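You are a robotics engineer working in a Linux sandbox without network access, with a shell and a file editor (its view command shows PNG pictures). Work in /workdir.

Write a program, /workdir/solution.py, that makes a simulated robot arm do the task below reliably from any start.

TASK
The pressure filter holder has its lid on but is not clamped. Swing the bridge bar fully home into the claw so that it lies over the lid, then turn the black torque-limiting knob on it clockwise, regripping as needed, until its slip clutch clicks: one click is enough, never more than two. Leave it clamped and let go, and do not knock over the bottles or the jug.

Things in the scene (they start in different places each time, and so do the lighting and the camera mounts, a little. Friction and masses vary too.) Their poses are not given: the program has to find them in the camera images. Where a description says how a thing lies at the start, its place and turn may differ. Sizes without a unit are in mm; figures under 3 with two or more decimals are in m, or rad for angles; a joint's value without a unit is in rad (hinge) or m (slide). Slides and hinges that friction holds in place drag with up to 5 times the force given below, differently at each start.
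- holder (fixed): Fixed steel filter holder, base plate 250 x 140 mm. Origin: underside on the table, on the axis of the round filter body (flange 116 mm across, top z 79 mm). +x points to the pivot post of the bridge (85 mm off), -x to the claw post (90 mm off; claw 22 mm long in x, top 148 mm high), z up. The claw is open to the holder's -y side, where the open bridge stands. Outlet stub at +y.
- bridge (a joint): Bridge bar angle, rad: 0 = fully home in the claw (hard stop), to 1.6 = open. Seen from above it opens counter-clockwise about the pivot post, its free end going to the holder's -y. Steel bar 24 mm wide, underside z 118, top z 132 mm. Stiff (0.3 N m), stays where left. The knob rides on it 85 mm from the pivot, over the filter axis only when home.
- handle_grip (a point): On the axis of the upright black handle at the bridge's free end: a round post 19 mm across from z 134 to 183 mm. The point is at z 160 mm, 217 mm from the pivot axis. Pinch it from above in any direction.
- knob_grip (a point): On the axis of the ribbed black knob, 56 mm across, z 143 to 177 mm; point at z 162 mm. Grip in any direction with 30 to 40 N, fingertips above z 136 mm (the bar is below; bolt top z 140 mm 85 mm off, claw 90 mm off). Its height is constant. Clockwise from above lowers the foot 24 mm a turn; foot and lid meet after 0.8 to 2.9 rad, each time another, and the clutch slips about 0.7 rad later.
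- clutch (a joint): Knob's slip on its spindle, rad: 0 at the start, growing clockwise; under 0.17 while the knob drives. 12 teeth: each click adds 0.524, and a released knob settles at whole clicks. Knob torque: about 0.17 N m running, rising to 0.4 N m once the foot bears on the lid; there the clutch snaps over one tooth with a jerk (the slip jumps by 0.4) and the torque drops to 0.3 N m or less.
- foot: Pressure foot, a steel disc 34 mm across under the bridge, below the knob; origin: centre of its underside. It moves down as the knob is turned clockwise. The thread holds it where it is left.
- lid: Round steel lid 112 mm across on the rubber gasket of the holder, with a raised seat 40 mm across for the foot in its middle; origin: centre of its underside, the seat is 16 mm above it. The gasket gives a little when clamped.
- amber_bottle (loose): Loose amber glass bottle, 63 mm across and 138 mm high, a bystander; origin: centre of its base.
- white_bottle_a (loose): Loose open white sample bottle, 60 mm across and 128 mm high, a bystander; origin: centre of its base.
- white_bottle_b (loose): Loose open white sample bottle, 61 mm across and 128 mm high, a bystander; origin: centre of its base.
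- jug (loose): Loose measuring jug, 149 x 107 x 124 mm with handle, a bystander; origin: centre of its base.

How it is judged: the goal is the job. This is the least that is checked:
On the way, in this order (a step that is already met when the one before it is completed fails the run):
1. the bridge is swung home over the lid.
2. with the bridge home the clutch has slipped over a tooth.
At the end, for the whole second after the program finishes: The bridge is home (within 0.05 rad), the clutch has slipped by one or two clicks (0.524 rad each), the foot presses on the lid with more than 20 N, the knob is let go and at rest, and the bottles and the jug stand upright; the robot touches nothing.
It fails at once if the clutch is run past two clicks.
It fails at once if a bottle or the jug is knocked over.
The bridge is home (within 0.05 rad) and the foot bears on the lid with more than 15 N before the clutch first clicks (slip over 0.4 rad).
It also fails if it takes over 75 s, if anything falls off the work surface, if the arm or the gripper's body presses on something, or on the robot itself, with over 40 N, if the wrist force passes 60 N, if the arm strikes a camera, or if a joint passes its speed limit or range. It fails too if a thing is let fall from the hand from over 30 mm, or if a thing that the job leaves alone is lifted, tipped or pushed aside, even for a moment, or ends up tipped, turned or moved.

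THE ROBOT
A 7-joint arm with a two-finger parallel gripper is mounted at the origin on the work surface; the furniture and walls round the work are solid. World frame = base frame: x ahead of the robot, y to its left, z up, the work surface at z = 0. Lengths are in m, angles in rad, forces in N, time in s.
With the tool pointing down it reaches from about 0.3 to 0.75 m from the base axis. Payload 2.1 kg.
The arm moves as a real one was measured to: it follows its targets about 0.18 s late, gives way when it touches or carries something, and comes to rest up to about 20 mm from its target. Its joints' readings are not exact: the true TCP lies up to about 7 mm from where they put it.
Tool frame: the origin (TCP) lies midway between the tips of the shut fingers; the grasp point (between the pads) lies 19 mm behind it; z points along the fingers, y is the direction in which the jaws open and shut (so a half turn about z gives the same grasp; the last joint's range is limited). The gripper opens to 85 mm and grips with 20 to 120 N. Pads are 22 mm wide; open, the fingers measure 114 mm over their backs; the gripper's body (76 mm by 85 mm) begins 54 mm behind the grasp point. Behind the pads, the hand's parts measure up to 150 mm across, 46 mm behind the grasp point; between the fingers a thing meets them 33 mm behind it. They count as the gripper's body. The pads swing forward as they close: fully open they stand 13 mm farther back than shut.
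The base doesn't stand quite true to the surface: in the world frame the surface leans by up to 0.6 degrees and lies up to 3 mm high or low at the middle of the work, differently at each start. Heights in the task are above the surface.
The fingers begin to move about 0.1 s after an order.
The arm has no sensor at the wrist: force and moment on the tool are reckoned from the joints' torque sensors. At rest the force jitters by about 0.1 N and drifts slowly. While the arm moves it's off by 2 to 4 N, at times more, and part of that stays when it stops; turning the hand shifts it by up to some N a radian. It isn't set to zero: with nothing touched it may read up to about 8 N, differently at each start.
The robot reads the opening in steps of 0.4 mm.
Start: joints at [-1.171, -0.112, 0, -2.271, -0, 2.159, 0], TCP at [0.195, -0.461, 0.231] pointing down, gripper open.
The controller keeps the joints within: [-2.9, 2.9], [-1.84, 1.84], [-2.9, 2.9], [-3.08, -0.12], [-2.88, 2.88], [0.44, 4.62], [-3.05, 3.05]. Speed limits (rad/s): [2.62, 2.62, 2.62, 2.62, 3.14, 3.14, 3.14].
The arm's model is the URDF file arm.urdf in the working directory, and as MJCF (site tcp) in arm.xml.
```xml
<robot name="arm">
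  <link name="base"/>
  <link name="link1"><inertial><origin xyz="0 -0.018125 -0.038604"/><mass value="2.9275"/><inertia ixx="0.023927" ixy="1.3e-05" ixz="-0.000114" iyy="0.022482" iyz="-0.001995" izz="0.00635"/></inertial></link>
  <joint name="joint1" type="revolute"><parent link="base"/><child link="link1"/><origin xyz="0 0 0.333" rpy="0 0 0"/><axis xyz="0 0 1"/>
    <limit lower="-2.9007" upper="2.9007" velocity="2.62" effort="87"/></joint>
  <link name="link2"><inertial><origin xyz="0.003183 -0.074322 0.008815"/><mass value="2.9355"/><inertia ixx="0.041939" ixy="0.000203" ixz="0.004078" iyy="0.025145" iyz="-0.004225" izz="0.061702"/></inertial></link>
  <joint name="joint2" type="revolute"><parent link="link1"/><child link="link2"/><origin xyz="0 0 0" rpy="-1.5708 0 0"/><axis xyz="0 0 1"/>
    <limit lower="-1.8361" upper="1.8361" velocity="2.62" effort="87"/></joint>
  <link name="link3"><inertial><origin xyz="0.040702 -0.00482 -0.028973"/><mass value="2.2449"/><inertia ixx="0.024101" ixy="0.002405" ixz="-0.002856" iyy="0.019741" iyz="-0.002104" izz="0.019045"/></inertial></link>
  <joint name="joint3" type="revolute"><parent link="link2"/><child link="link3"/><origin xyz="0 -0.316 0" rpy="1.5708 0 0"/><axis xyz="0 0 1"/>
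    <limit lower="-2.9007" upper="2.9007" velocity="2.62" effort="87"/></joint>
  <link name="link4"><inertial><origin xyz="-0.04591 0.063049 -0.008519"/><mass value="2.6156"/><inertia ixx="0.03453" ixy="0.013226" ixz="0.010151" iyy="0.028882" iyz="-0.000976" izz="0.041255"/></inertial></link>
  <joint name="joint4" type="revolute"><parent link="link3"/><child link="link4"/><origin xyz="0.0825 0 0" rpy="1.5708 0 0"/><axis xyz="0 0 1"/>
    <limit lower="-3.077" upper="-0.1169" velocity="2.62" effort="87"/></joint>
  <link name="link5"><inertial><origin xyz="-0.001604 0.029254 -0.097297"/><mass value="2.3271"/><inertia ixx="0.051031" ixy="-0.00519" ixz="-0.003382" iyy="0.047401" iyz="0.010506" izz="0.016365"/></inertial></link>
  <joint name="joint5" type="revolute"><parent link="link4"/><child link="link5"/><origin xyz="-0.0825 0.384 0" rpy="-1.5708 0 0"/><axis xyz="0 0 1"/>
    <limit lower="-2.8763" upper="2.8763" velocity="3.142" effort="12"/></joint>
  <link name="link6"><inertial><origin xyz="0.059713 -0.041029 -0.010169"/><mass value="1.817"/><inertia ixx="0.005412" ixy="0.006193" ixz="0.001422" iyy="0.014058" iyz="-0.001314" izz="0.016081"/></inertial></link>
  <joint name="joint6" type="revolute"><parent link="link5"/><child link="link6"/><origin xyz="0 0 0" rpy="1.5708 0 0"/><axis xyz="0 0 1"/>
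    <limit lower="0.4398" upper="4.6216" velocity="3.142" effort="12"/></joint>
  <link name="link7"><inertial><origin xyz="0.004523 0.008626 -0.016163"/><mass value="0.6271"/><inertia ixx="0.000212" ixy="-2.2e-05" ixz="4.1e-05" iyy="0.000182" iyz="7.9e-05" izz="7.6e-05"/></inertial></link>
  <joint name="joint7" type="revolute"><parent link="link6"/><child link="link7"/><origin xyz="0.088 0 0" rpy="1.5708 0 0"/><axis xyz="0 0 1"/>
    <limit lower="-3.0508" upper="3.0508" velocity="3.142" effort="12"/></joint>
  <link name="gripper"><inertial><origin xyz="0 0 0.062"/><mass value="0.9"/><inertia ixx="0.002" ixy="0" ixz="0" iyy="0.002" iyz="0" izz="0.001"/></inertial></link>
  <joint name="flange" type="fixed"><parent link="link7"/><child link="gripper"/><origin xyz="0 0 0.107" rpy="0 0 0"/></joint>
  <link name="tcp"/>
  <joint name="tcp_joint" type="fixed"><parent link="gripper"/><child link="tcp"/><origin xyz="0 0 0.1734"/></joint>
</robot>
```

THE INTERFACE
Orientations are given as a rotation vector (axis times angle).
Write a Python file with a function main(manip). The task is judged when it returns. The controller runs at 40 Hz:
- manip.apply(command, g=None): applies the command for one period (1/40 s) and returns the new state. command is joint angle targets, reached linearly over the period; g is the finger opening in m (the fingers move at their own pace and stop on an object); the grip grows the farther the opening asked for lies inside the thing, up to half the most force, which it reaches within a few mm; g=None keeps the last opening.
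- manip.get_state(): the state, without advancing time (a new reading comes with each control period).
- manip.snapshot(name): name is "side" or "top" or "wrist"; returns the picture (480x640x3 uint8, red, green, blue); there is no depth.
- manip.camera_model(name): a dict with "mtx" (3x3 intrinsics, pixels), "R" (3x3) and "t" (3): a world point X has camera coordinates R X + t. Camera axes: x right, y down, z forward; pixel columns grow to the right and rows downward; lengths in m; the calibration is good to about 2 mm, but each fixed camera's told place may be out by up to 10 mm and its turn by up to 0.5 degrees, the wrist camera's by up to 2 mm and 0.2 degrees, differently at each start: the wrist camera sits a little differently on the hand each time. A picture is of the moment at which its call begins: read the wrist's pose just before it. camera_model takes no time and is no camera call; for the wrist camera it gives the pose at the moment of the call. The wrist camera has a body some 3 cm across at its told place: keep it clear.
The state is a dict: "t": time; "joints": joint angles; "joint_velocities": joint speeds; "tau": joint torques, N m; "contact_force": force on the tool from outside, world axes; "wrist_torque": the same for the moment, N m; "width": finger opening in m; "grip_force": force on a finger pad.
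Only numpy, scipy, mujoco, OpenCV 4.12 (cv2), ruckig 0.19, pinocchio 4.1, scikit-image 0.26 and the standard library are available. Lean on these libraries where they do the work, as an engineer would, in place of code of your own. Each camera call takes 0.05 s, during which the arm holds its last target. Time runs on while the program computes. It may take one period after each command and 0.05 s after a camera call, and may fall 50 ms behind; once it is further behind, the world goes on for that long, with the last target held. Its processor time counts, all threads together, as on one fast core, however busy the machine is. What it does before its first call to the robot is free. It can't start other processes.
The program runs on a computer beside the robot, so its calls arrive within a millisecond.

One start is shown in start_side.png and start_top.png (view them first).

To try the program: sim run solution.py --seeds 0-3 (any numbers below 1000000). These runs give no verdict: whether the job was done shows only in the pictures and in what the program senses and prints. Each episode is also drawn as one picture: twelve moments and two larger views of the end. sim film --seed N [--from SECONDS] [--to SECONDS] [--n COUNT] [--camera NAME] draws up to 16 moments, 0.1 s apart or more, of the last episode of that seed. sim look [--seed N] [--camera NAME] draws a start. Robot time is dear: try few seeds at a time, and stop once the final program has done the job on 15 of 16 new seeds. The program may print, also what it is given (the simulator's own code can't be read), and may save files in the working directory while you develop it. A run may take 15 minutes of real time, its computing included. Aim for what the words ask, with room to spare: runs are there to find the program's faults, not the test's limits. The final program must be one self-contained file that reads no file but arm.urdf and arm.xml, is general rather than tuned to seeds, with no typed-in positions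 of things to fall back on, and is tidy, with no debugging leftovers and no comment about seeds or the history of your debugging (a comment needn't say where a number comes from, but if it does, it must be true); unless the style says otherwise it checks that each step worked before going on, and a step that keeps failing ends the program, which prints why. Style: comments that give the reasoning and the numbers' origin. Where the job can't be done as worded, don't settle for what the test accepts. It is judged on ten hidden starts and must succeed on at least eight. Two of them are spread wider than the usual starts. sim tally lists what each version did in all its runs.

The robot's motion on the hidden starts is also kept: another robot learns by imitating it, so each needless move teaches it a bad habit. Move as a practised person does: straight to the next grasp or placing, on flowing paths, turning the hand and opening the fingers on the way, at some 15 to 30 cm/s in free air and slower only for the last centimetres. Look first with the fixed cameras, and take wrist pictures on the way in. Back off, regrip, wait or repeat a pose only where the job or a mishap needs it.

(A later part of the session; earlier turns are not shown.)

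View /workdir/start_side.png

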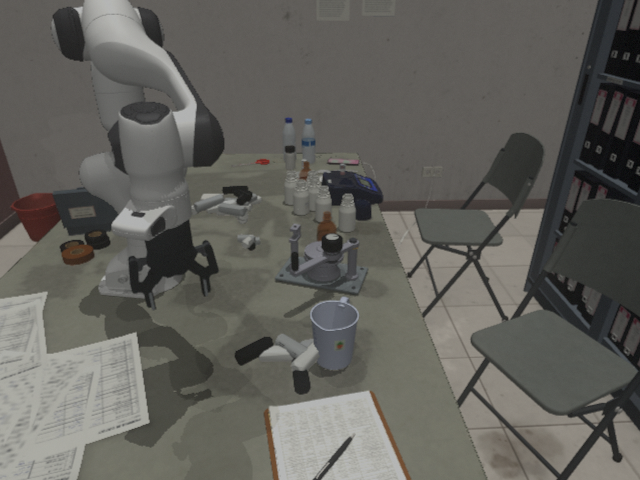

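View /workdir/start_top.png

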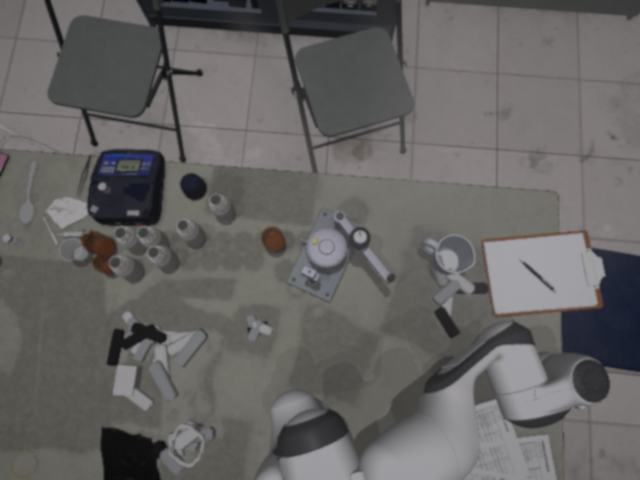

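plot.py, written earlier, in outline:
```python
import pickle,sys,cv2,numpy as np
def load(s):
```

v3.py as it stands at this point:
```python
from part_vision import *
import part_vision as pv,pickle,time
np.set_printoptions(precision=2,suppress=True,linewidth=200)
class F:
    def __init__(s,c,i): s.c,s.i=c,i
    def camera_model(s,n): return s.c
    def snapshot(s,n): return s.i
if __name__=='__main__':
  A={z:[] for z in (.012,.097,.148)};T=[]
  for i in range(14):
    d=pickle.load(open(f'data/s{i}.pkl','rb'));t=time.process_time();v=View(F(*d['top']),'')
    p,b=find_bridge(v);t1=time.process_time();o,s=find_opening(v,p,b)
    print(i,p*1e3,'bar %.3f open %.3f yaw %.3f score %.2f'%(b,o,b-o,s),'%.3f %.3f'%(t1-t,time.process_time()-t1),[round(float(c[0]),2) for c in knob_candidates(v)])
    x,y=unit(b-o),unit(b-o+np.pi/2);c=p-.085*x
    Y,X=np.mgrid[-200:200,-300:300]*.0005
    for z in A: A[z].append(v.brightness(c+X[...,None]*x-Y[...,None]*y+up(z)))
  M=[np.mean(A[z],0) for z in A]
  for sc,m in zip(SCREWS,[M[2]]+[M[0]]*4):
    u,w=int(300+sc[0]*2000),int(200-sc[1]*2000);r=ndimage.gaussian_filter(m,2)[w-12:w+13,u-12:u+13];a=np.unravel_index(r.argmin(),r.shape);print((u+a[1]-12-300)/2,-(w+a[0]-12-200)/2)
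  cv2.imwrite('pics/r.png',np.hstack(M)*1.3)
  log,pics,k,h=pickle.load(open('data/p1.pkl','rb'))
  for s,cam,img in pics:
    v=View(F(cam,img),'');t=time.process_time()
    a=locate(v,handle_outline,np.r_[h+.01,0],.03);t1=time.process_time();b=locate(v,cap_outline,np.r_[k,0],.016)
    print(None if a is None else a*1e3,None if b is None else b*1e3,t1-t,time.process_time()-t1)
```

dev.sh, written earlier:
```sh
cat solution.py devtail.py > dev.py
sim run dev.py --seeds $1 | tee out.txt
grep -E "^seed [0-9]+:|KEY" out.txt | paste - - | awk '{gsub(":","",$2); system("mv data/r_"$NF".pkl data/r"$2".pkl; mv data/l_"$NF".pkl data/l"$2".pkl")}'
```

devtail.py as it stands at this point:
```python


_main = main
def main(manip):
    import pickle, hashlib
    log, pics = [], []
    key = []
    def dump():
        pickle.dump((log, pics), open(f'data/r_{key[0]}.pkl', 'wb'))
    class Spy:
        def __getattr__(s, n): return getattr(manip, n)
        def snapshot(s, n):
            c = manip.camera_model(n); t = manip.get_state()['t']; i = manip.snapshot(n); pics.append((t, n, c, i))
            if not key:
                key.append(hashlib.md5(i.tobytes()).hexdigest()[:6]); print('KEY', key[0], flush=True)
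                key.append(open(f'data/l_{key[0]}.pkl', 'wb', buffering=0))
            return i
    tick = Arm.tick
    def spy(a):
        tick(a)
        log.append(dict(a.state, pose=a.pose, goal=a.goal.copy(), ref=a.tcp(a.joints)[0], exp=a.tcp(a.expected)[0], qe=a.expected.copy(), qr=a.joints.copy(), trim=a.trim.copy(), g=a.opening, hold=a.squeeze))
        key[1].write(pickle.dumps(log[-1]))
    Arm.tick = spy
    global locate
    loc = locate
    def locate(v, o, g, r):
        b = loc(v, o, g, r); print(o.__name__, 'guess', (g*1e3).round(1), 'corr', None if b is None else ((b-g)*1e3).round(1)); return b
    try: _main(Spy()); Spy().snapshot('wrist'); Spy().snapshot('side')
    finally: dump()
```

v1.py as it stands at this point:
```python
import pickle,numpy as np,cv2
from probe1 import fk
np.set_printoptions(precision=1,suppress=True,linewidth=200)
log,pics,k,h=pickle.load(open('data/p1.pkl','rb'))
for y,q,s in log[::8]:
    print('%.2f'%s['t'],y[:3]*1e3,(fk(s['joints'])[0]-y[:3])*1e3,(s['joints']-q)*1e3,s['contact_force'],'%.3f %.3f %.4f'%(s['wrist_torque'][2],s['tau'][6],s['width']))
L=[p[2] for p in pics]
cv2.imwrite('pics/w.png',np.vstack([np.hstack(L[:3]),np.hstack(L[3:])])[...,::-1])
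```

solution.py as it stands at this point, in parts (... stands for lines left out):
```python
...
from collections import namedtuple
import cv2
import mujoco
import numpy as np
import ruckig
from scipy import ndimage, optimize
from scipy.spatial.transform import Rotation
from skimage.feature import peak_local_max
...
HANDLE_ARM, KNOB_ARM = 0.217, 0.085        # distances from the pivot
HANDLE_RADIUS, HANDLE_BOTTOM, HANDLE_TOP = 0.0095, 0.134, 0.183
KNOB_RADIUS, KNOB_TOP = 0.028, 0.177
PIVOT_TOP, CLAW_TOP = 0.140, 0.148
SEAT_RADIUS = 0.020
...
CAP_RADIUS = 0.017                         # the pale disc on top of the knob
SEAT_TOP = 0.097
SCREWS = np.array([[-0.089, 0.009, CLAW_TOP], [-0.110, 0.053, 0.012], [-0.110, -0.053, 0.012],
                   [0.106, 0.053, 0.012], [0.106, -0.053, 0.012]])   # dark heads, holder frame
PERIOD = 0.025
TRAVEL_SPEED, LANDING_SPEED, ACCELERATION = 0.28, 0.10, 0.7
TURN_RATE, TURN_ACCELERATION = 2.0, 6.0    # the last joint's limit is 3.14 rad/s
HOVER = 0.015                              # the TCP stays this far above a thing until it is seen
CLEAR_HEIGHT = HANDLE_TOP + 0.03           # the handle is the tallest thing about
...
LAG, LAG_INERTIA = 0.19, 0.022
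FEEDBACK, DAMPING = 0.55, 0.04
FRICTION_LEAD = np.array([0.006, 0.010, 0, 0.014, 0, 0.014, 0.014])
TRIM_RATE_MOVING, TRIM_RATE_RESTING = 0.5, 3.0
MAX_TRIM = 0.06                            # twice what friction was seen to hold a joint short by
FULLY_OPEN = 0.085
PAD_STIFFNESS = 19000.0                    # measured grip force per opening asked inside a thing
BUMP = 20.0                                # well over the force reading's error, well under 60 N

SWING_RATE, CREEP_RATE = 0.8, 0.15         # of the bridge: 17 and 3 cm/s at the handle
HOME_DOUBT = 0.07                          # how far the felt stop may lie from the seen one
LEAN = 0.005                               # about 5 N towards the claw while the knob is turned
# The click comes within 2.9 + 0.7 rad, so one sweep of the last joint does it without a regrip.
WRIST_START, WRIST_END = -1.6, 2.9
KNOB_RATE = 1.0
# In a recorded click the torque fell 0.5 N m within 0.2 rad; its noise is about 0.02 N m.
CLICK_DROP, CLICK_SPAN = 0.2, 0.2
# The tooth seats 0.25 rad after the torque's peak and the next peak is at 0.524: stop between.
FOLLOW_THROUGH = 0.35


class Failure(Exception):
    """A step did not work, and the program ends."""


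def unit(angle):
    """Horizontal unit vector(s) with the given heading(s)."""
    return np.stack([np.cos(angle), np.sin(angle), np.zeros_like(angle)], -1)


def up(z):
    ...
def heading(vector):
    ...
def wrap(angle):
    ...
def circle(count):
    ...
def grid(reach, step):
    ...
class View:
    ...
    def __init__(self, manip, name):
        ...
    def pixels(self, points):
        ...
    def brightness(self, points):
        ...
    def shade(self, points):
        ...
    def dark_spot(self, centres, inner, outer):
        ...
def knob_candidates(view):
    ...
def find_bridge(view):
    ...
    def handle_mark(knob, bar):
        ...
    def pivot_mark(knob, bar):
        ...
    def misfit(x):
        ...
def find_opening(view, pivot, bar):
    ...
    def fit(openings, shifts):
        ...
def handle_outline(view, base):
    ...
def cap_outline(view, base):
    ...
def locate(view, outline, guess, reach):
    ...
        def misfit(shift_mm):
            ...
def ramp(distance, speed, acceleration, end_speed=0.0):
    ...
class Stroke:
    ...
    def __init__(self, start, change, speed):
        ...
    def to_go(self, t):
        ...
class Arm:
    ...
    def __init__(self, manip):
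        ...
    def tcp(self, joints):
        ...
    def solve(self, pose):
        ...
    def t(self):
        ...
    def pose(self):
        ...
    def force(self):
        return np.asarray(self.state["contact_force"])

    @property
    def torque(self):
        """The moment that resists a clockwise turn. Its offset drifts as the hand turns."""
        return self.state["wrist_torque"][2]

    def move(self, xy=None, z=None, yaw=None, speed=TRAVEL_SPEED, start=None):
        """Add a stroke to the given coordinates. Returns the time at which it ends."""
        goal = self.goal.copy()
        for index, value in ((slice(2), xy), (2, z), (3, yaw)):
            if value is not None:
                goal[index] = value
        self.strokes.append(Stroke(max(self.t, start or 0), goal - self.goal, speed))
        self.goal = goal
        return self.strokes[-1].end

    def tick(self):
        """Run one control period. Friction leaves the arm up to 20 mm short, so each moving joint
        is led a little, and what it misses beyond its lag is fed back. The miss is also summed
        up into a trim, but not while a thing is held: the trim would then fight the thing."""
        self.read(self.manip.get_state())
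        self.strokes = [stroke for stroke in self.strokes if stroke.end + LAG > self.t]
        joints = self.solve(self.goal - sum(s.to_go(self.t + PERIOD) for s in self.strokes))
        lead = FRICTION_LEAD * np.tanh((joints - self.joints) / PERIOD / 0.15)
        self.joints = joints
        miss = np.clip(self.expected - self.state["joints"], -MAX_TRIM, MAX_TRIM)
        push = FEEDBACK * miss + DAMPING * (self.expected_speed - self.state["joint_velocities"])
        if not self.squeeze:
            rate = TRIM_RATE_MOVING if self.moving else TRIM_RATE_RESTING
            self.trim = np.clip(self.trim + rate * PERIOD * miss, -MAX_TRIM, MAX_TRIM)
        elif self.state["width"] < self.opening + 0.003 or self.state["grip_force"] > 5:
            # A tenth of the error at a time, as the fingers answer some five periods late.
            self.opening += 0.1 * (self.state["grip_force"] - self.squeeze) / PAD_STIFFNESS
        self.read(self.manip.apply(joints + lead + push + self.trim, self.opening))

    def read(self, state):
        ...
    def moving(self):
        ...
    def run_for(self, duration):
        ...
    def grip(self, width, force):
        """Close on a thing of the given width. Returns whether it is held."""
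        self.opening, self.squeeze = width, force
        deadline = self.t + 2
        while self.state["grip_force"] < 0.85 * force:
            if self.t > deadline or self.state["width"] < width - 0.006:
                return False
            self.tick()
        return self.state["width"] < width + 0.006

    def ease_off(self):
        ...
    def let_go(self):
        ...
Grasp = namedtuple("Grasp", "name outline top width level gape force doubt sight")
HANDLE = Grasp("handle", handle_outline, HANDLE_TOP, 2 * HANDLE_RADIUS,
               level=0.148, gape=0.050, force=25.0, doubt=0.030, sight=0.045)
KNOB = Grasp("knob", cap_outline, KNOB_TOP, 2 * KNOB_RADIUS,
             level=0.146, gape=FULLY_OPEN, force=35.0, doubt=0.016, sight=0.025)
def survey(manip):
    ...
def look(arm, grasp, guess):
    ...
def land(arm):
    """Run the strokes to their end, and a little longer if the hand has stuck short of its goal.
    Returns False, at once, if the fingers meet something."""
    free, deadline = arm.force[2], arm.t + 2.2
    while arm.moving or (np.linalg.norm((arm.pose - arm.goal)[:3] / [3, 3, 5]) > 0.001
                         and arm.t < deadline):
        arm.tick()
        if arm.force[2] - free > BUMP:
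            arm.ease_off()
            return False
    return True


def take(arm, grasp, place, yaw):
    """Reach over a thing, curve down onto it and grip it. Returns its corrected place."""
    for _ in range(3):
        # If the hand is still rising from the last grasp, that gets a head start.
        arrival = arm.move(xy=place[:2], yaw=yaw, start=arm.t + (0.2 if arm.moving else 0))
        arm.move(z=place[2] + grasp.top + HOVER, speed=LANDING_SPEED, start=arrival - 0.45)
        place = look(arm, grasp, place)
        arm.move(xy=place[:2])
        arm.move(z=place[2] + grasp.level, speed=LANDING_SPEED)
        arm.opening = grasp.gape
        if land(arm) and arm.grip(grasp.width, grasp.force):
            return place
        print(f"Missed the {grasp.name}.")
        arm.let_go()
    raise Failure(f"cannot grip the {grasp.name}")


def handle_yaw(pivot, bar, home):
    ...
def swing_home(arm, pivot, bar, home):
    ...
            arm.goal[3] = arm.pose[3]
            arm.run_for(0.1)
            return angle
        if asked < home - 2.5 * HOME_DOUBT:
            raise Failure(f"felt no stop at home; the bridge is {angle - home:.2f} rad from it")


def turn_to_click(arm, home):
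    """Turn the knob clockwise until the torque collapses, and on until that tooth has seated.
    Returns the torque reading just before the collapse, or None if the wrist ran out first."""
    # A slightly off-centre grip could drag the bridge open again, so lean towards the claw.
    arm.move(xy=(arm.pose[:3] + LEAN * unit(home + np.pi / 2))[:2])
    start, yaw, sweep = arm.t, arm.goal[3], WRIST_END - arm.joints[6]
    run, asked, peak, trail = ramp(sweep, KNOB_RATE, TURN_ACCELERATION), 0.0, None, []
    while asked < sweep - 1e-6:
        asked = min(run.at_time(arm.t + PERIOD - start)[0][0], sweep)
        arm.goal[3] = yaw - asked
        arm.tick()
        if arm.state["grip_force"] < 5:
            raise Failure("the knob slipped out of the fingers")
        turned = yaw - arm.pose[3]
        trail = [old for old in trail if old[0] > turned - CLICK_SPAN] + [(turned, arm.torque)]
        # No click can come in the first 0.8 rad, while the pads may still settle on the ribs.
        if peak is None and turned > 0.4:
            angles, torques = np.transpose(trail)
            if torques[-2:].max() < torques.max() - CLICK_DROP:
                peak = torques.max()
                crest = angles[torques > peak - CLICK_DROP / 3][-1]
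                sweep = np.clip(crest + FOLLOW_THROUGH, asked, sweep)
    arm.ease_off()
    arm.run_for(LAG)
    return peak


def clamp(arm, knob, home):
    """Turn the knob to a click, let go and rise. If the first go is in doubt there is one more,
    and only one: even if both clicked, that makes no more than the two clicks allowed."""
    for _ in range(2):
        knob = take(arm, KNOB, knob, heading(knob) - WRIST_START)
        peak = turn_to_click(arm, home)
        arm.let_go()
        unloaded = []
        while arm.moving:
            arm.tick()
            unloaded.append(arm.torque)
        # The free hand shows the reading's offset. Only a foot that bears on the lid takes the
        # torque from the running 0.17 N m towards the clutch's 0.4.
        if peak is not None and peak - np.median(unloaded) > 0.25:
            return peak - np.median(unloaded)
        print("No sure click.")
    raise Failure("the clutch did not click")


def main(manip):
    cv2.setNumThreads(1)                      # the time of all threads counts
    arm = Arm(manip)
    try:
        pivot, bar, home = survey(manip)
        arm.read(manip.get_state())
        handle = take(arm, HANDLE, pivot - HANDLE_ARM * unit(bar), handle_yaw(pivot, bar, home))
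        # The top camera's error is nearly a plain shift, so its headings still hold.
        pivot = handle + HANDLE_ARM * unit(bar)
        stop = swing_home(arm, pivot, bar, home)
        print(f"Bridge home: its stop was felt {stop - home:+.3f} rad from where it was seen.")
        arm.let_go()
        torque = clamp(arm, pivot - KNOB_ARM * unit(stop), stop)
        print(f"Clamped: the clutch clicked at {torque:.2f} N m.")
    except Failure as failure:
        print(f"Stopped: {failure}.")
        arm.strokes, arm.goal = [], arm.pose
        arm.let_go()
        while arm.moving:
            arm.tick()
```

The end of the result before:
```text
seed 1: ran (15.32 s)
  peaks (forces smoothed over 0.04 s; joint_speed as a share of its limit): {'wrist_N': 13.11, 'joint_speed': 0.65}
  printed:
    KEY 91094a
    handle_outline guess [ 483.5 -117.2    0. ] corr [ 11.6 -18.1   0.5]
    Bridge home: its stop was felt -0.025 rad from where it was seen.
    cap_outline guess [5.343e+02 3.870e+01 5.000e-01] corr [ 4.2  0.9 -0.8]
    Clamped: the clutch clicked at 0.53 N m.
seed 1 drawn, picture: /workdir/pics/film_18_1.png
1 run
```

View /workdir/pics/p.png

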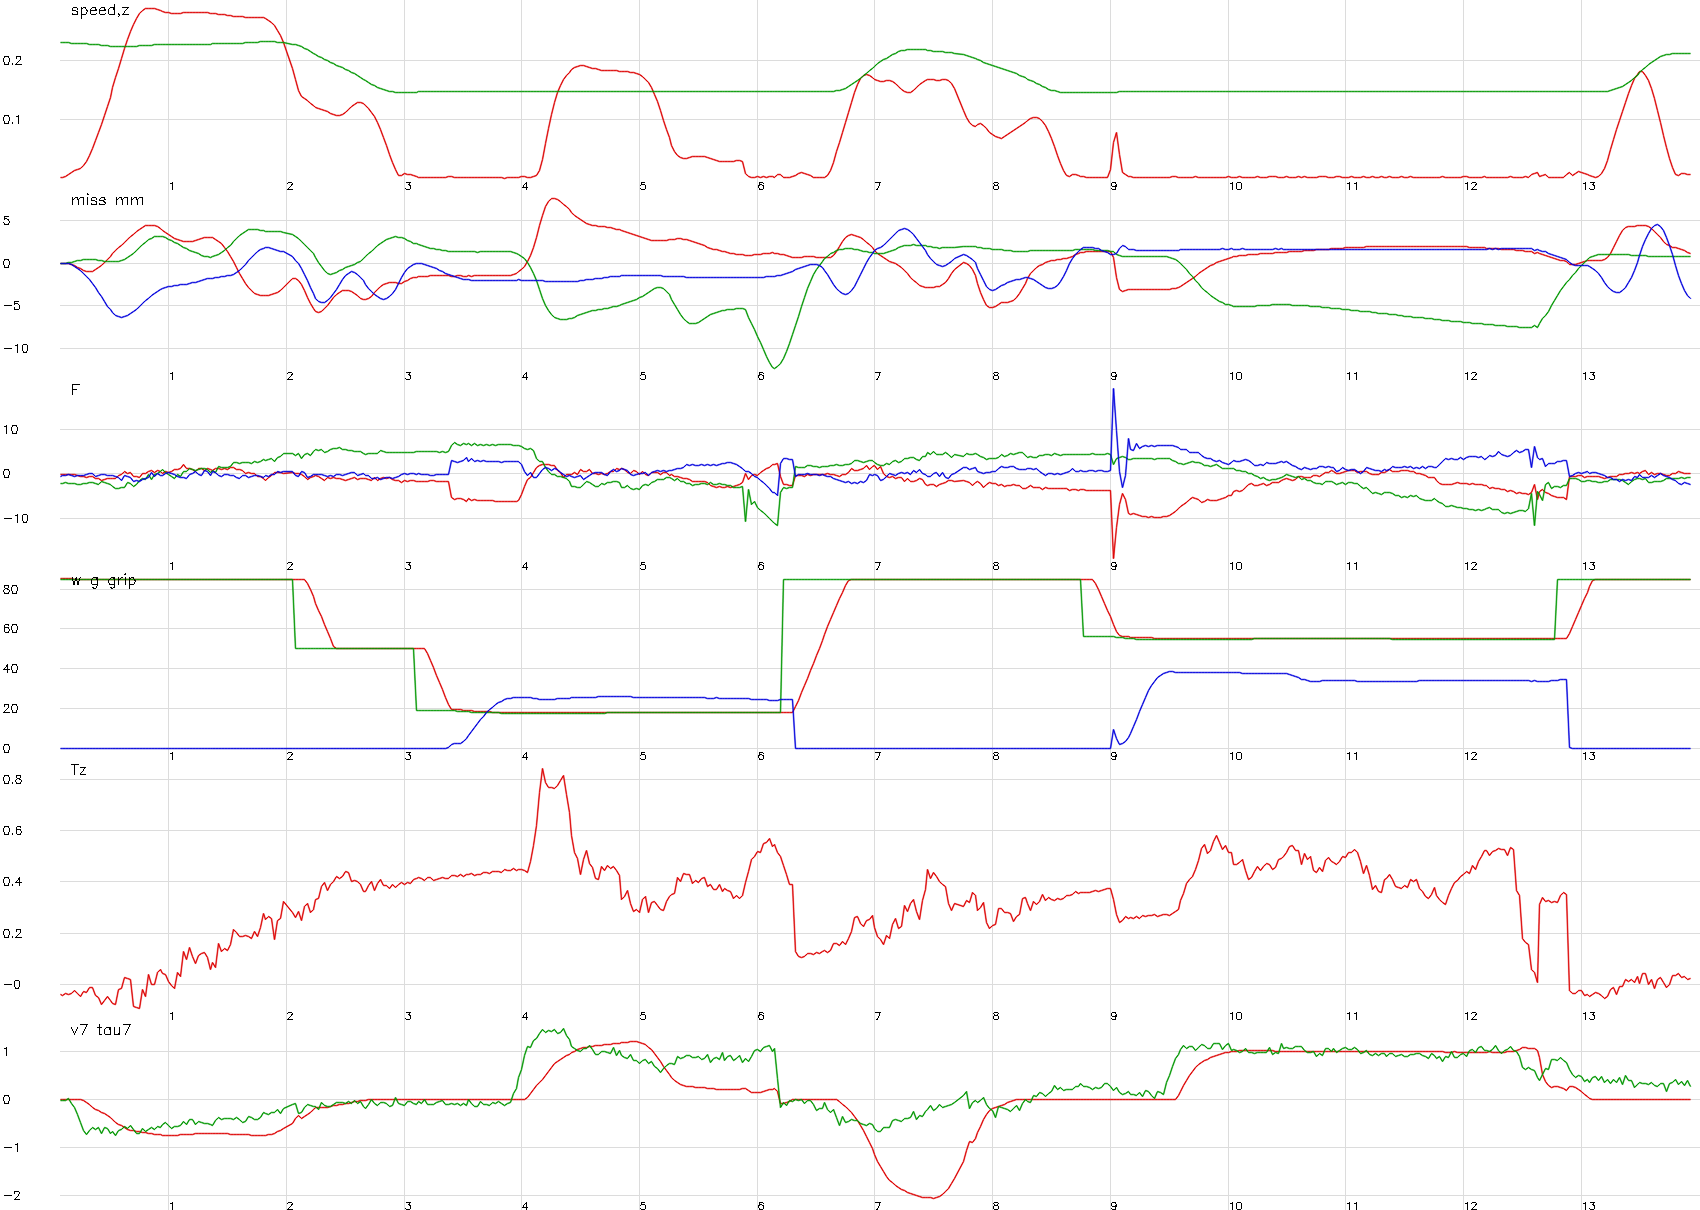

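```bash
cd /workdir; python - <<'E'
s=open('solution.py').read()
s=s.replace('''# In a recorded click the torque fell 0.5 N m within 0.2 rad; its noise is about 0.02 N m.
CLICK_DROP, CLICK_SPAN = 0.2, 0.2''','''# In recorded clicks the torque fell some 0.5 N m within 0.25 rad; noise made dips of up to 0.15.
CLICK_DROP, CLICK_SPAN = 0.28, 0.25''')
s=s.replace("peak - CLICK_DROP / 3","peak - CLICK_DROP / 4")
s=s.replace('''        elif self.state["width"] < self.opening + 0.003 or self.state["grip_force"] > 5:
''','''        else:
''')
s=s.replace('''        """Close on a thing of the given width. Returns whether it is held."""
        self.opening, self.squeeze = width, force
        deadline = self.t + 2
''','''        """Close on a thing of the given width, slowing down so as not to rap it. Returns whether
        it is held."""
        self.squeeze, deadline = force, self.t + 2
''')
s=s.replace('''                return False
            self.tick()
        return self.state''','''                return False
            gap = max(self.opening - width + 0.0003, 0)
            self.opening -= min(gap, (0.035 + 6 * gap) * PERIOD)
            self.tick()
        return self.state''')
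open('solution.py','w').write(s)
E
sed -i 's/^    import pickle, hashlib/    import pickle, hashlib; np.set_printoptions(suppress=True)/' devtail.py
cat > ev.py <<'E'
import sys,pickle
from solution import *
from plot import load,panel
class F:
    def __init__(s,c,i): s.c,s.i=c,i
    def camera_model(s,n): return s.c
    def snapshot(s,n): return s.i
def disc(r,z): return lambda v,b:(b+up(z)+r*circle(30),circle(30))
def spot(v,c,r,z):
    G=c+grid(.009,.0003)+up(z);C=circle(24)
    s=np.minimum(v.shade(G[:,None]+(r+.0012)*C)-v.shade(G[:,None]+(r-.0012)*C),.3).mean(1);w=np.maximum(s-.93*s.max(),0)
    return (G*w[:,None]).sum(0)/(w.sum()+1e-12),s.max()
rows=[]
for s in range(int(sys.argv[1]),int(sys.argv[2])+1):
    try: d=load(s);pics=pickle.load(open(f'data/r{s}.pkl','rb'))[1]
    except Exception as e: print(s,e);continue
    m=(d['grip_force']>20)&(d['width']>.045)
    if not m.any(): print(s,'no knob');continue
    q=d['joints'][m,6];q=q-q[0];T=d['wrist_torque'][m,2]
    drop=np.array([T[:i+1][q[:i+1]>q[i]-.25].max()-T[max(i-1,0):i+1].max() for i in range(len(q))])
    ev=[q[i] for i in range(1,len(q)) if drop[i]>.28>=drop[i-1]];ev=[e for i,e in enumerate(ev) if i==0 or e-ev[i-1]>.35]
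    pv,bar,home=survey(F(*pics[0][2:]));v=View(F(*pics[-2][2:]),'')
    k=locate(v,cap_outline,np.r_[d['pose'][m][-1,:2],0],.016)
    p,sp=spot(v,k+.085*unit(home),.011,.14);c,sc=spot(v,k-.089*unit(home)+.009*unit(home+np.pi/2),.0035,.149)
    ang=wrap(heading(p-k)-heading(p-c))-np.arctan2(9,174)
    g=d['grip_force'][m][q>.05]
    print(s,'clicks',np.round(ev,2),'end-click %.2f'%(q[-1]-ev[0]),'drop %.2f noise %.2f'%(drop.max(),drop[(q>.4)&(q<ev[0]-.25)].max()),'grip %.0f-%.0f'%(g.min(),g.max()),'bridge %.3f (%.2f %.2f)'%(ang,sp,sc),'yaw %.2f open %.2f'%(home,bar-home),'wander',(np.ptp(d['pose'][m,:3],axis=0)*1e3).round(1),'T %.1f'%d['t'][-1])
    rows.append(np.hstack([cv2.resize(pics[-2][3],(320,240))[...,::-1],cv2.resize(pics[-1][3][170:390,240:460],(240,240))[...,::-1],panel(q,T,str(s),W=400,H=240)]))
if len(rows)%2: rows.append(rows[0]*0)
cv2.imwrite('pics/e.png',np.vstack([np.hstack(rows[i:i+2]) for i in range(0,len(rows),2)]))
E
sh dev.sh 2-5; python ev.py 1 5
```

View /workdir/pics/e.png

```text
seed 2: ran (14.57 s)
  peaks (forces smoothed over 0.04 s; joint_speed as a share of its limit): {'wrist_N': 13.87, 'joint_speed': 0.68}
  printed:
    KEY da53ea
    handle_outline guess [ 473.4 -125.7    0. ] corr [ 0.2 -9.4 -7.1]
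    Bridge home: its stop was felt -0.009 rad from where it was seen.
    cap_outline guess [576.   19.5  -7.1] corr [-6.5  5.7  7.2]
    Clamped: the clutch clicked at 0.45 N m.
seed 3: ran (14.57 s)
  peaks (forces smoothed over 0.04 s; joint_speed as a share of its limit): {'wrist_N': 16.93, 'joint_speed': 0.61}
  printed:
    KEY 53a1b3
    handle_outline guess [ 422.1 -148.1    0. ] corr [ 0.1  1.6 -2.2]
    Bridge home: its stop was felt -0.017 rad from where it was seen.
    cap_outline guess [444.7  22.5  -2.2] corr [4.8 0.5 0.7]
    Clamped: the clutch clicked at 0.48 N m.
seed 4: ran (15.5 s)
  peaks (forces smoothed over 0.04 s; joint_speed as a share of its limit): {'wrist_N': 11.37, 'joint_speed': 0.68}
  printed:
    KEY 181fee
    handle_outline guess [ 491.3 -116.7    0. ] corr [11.3 -8.6  3.4]
    Bridge home: its stop was felt -0.020 rad from where it was seen.
    cap_outline guess [608.9  31.8   3.4] corr [ 3.2  0.  -2.7]
    Clamped: the clutch clicked at 0.48 N m.
seed 5: ran (13.3 s)
  peaks (forces smoothed over 0.04 s; joint_speed as a share of its limit): {'wrist_N': 12.79, 'joint_speed': 0.68}
  printed:
    KEY dccdf2
    handle_outline guess [ 432.3 -122.4    0. ] corr [ 5.3 -4.8 -5.4]
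    Bridge home: its stop was felt -0.008 rad from where it was seen.
    cap_outline guess [581.1 -39.5  -5.4] corr [ 0.7 -2.5  3.8]
    Clamped: the clutch clicked at 0.42 N m.
seed 2 drawn, picture: /workdir/pics/film_22_2.png
seed 3 drawn, picture: /workdir/pics/film_22_3.png
seed 4 drawn, picture: /workdir/pics/film_22_4.png
seed 5 drawn, picture: /workdir/pics/film_22_5.png
4 run
1 clicks [2.82] end-click 0.20 drop 0.49 noise 0.16 grip 33-38 bridge 0.010 (0.30 0.30) yaw 0.07 open 0.89 wander [1.9 3.4 0.2] T 13.9
2 clicks [2.28] end-click 0.16 drop 0.37 noise 0.10 grip 33-38 bridge 0.000 (0.30 0.30) yaw -0.40 open 0.99 wander [1.2 0.9 0.3] T 13.2
3 clicks [2.8] end-click 0.21 drop 0.46 noise 0.06 grip 33-38 bridge 0.009 (0.30 0.30) yaw 0.27 open 0.80 wander [1.4 1.1 0.2] T 13.2
4 clicks [2.92] end-click 0.20 drop 0.40 noise 0.08 grip 33-39 bridge 0.006 (0.29 0.30) yaw -0.45 open 1.03 wander [0.8 1.3 0.2] T 14.1
5 clicks [1.23] end-click 0.17 drop 0.29 noise 0.21 grip 33-39 bridge -0.014 (0.25 0.30) yaw -0.60 open 0.78 wander [0.1 0.7 0.1] T 11.9
```

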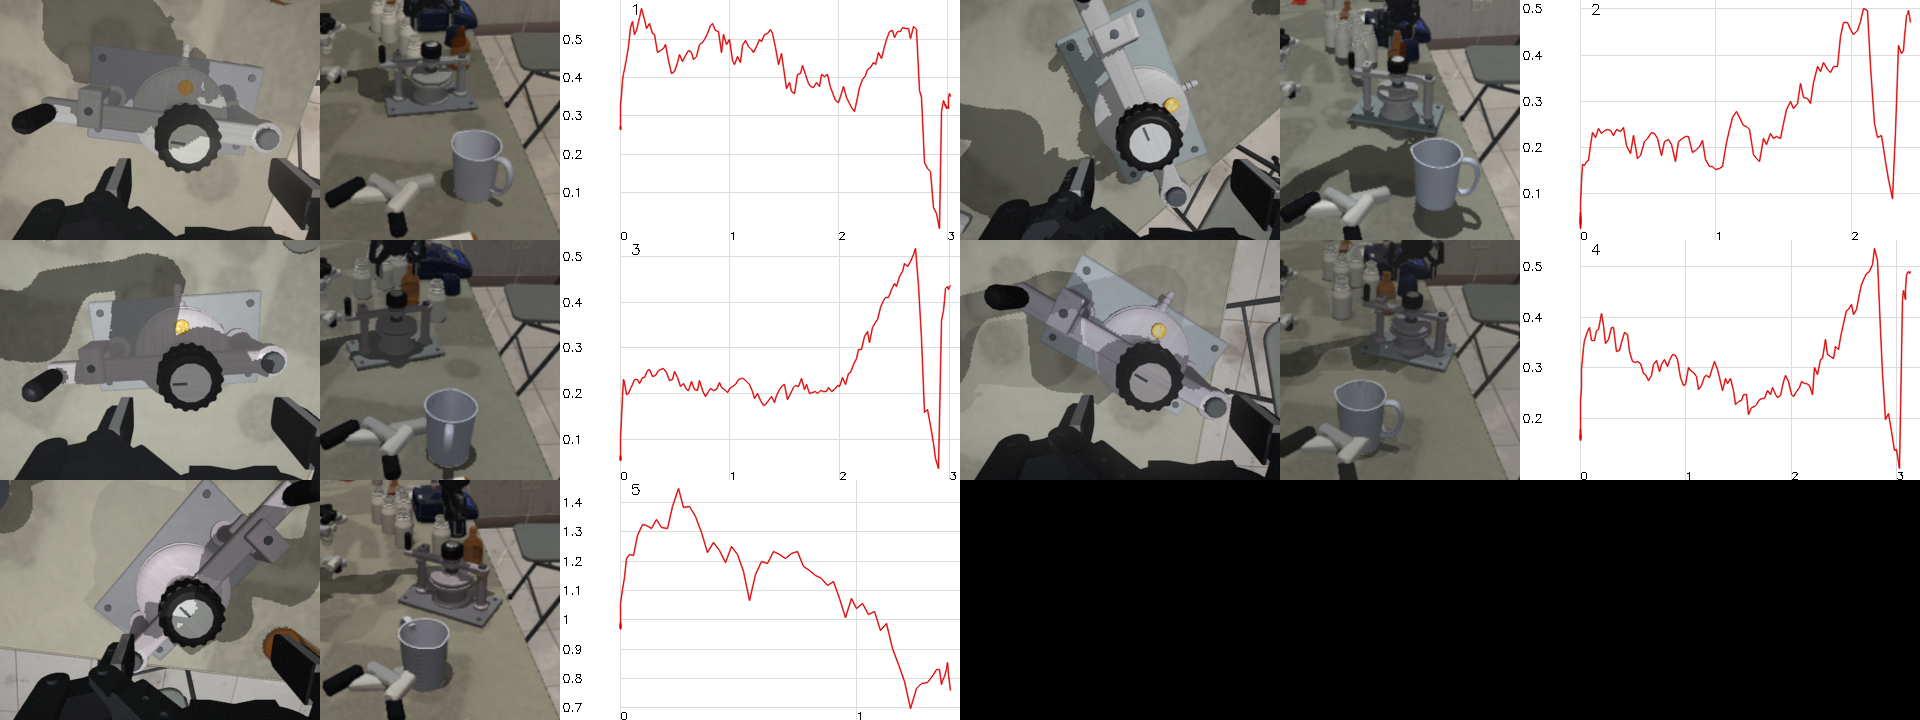

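```bash
cd /workdir; cat > c.py <<'E'
from plot import *
np.set_printoptions(precision=3,suppress=True,linewidth=200)
cols=[]
for s in ('A',1,2,4,5):
    d=load(s);m=(d['grip_force']>20)&(d['width']>.045);q=d['joints'][:,6]-d['joints'][m,6][0];m&=(q>.3);t=q[m]
    W=380
    v=d['joint_velocities'][m,6]
    cols.append(np.vstack([panel(t,d['wrist_torque'][m,2],f'{s} Tz',W),panel(t,d['wrist_torque'][m,:2],'Txy',W),panel(t,d['contact_force'][m],'F',W),panel(t,d['tau'][m,6],'tau7',W),panel(t,np.clip(v,.88,1.12),'v7',W),panel(t,(d['qe']-d['joints'])[m,6]*1e3,'miss7',W)]))
    f=d['grip_force']==0
    X=np.c_[d['contact_force'],d['wrist_torque']];H=X-cv2.GaussianBlur(X,(1,21),0,sigmaY=6)
    f=np.convolve(~f,np.ones(25),'same')==0
    print(s,np.corrcoef(np.c_[H,d['tau'][:,6]][f].T)[5],np.corrcoef(X[f].T)[5])
cv2.imwrite('pics/p.png',np.hstack(cols))
E
python c.py
```

View /workdir/pics/p.png

```text
A [-0.189  0.016 -0.027  0.061  0.259  1.     0.094] [-0.496 -0.833  0.224 -0.887  0.44   1.   ]
1 [-0.013  0.592 -0.007  0.172 -0.011  1.     0.115] [-0.541  0.972  0.353  0.571  0.696  1.   ]
2 [ 0.638 -0.011 -0.049  0.037  0.25   1.     0.085] [ 0.388 -0.353 -0.106 -0.357 -0.203  1.   ]
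4 [ 0.444 -0.56  -0.043 -0.589 -0.491  1.     0.073] [ 0.415  0.278  0.075  0.282 -0.448  1.   ]
5 [-0.576 -0.336 -0.174 -0.387  0.568  1.     0.196] [-0.056 -0.746  0.266 -0.759  0.277  1.   ]
```

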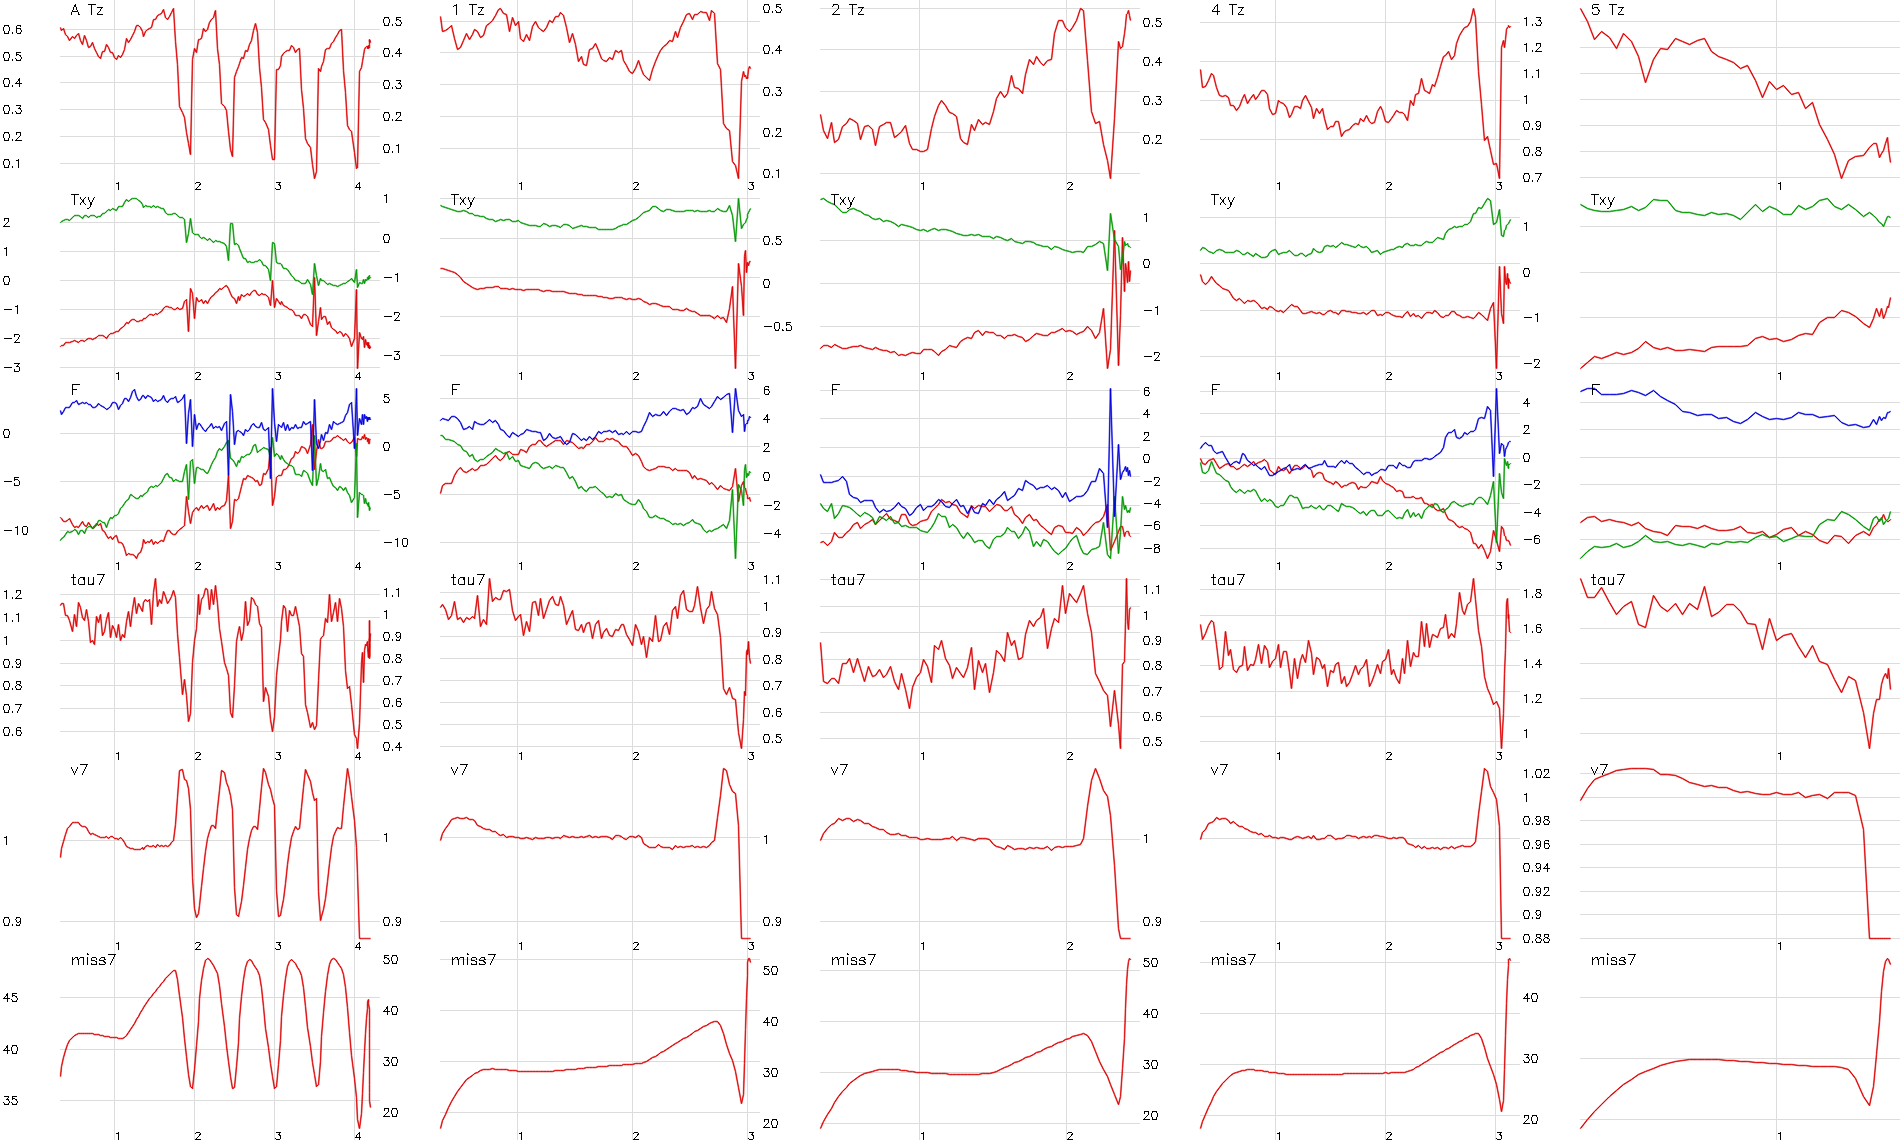

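```bash
cd /workdir; python - <<'E'
s=open('solution.py').read()
a=s.index('# In recorded clicks');b=s.index('\n\nclass Failure')
s=s[:a]+'''# The torque reading can drift as much as a click changes it. But the last joint gives way like a
# spring, and at a steady speed that is a clean gauge: in recorded turns it gave 0.008 rad more as
# the foot bore down, then sprang 0.014 rad forward while the torque fell by 0.37 N m or more.
CLICK_SPAN = 0.25                          # the turn over which the torque collapses
BEARING_GIVE, CLICK_SPRING, CLICK_DROP = 0.003, 0.004, 0.12
# The tooth seats 0.25 rad after the torque's peak and the next peak is at 0.524: stop between.
FOLLOW_THROUGH = 0.36
'''+s[b:]
s=s.replace('''    def move(self''','''    @property
    def give(self):
        """How far the last joint is held back beyond its lag."""
        return self.expected[6] - self.state["joints"][6]

    def move(self''')
a=s.index('def turn_to_click');b=s.index('def main')
s=s[:a]+'''def find_click(trail):
    """The knob's angle at the torque's peak if the clutch has just snapped over, else None.
    The trail has a row (angle turned, give, torque) for each period so far."""
    turned, give, torque = np.transpose(trail)
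    recent = turned > turned[-1] - CLICK_SPAN
    if turned[recent][0] < 0.3:               # the give tells nothing until the speed is steady
        return None
    if give[recent].max() - give[-1] < CLICK_SPRING or torque[recent].max() - torque[-1] < CLICK_DROP:
        return None
    peak = turned[recent][give[recent].argmax()]
    if give[recent].max() - give[(turned > peak - 0.8) & (turned <= peak)].min() < BEARING_GIVE:
        raise Failure("the knob's torque collapsed before the foot was felt on the lid")
    return peak


def turn_to_click(arm, home):
    """Turn the knob clockwise until the clutch snaps, and on until that tooth has seated.
    Returns False if the wrist ran out of range first."""
    # A slightly off-centre grip could drag the bridge open again, so lean towards the claw.
    arm.move(xy=(arm.pose[:3] + LEAN * unit(home + np.pi / 2))[:2])
    start, yaw, sweep = arm.t, arm.goal[3], WRIST_END - arm.joints[6]
    run, asked, peak, trail = ramp(sweep, KNOB_RATE, TURN_ACCELERATION, KNOB_RATE), 0.0, None, []
    while asked < sweep:
        asked = min(run.at_time(arm.t + PERIOD - start)[0][0], sweep)
        arm.goal[3] = yaw - asked
        arm.tick()
        if arm.state["grip_force"] < 5:
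            raise Failure("the knob slipped out of the fingers")
        if peak is None:
            trail.append((yaw - arm.pose[3], arm.give, arm.torque))
            peak = find_click(trail)
            if peak is not None:
                sweep = np.clip(peak + FOLLOW_THROUGH, asked, sweep)
    arm.ease_off()
    arm.run_for(LAG)
    return peak is not None


def clamp(arm, knob, home):
    """Turn the knob to its first click, let go and rise. Regrips only if one sweep is not enough."""
    for _ in range(2):
        knob = take(arm, KNOB, knob, heading(knob) - WRIST_START)
        clicked = turn_to_click(arm, home)
        arm.let_go()
        if clicked:
            return
    raise Failure("the clutch did not click")


'''+s[b:]
s=s.replace('''        torque = clamp(arm, pivot - KNOB_ARM * unit(stop), stop)
        print(f"Clamped: the clutch clicked at {torque:.2f} N m.")''','''        clamp(arm, pivot - KNOB_ARM * unit(stop), stop)
        print("Clamped: the foot bore on the lid and the clutch clicked.")''')
s=s.replace('''        arm.let_go()
        while arm.moving:
            arm.tick()
''','''        arm.let_go()
    while arm.moving:
        arm.tick()
''')
open('solution.py','w').write(s)
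e=open('ev.py').read()
e=e.replace("T=d['wrist_torque'][m,2]","T=d['wrist_torque'][m,2];G=(d['qe']-d['joints'])[m,6];gd=np.array([G[:i+1][q[:i+1]>q[i]-.25].max()-G[i] for i in range(len(q))])*1e3*(q>.55)")
e=e.replace("if drop[i]>.28>=drop[i-1]]","if gd[i]>4>=gd[i-1]]").replace("'drop %.2f noise %.2f'%(drop.max(),drop[(q>.4)&(q<ev[0]-.25)].max())","'Tdrop %.2f spring %.1f noise %.1f rise %.1f'%(drop[q>ev[0]-.1].max(),gd.max(),gd[q<ev[0]-.15].max(),1e3*np.ptp(G[(q<ev[0])&(q>ev[0]-.9)]))")
e=e.replace("panel(q,T,str(s)","panel(q,np.c_[T-T[0],np.clip(G,.015,.045)*20-.3],str(s)")
open('ev.py','w').write(e)
E
cat > h.py <<'E'
import pickle
from solution import *
from plot import load
from v3 import F
L=[]
for s in range(6):
    d=load(s if s else 'A');m=(d['grip_force']>20)&(d['width']>.045)
    tr=np.c_[d['joints'][m,6]-d['joints'][m,6][0],(d['qe']-d['joints'])[m,6],d['wrist_torque'][m,2]]
    run=np.diff(d['qr'][m,6],prepend=0)>.02
    print(s,next(((find_click(tr[:i+1]),tr[i,0]) for i in range(1,len(tr)) if run[i] and find_click(tr[:i+1]) is not None),None))
    pics=pickle.load(open(f'data/r{s}.pkl','rb'))[1];pv,bar,home=survey(F(*pics[0][2:]));v=View(F(*pics[1][2:]),'')
    b=locate(v,handle_outline,pv-.217*unit(bar),.03);u=v.pixels(handle_outline(v,b)[0]);c=u.mean(0).astype(int)-55
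    im=cv2.resize(np.clip(pics[1][3][c[1]:c[1]+110,c[0]:c[0]+110]*1.8,0,255).astype(np.uint8),(550,550),interpolation=cv2.INTER_CUBIC)
    for p in (u-c+.5)*5: cv2.circle(im,tuple(p.astype(int)),2,(255,0,0),-1)
    L.append(im);print(c+55)
cv2.imwrite('pics/w.png',np.vstack([np.hstack(L[:3]),np.hstack(L[3:])])[...,::-1])
E
python h.py
```

View /workdir/pics/w.png

```text
0 (np.float64(1.763701736608898), np.float64(1.8432668477526641))
[404 331]
1 (np.float64(2.7414739326555533), np.float64(2.8210204379039467))
[331 323]
2 (np.float64(2.119662424070578), np.float64(2.2252199395759473))
[382 314]
3 (np.float64(2.7198394886100035), np.float64(2.7989226227878934))
[382 340]
4 (np.float64(2.818057583919993), np.float64(2.92290411695899))
[380 350]
5 None
[426 318]
```

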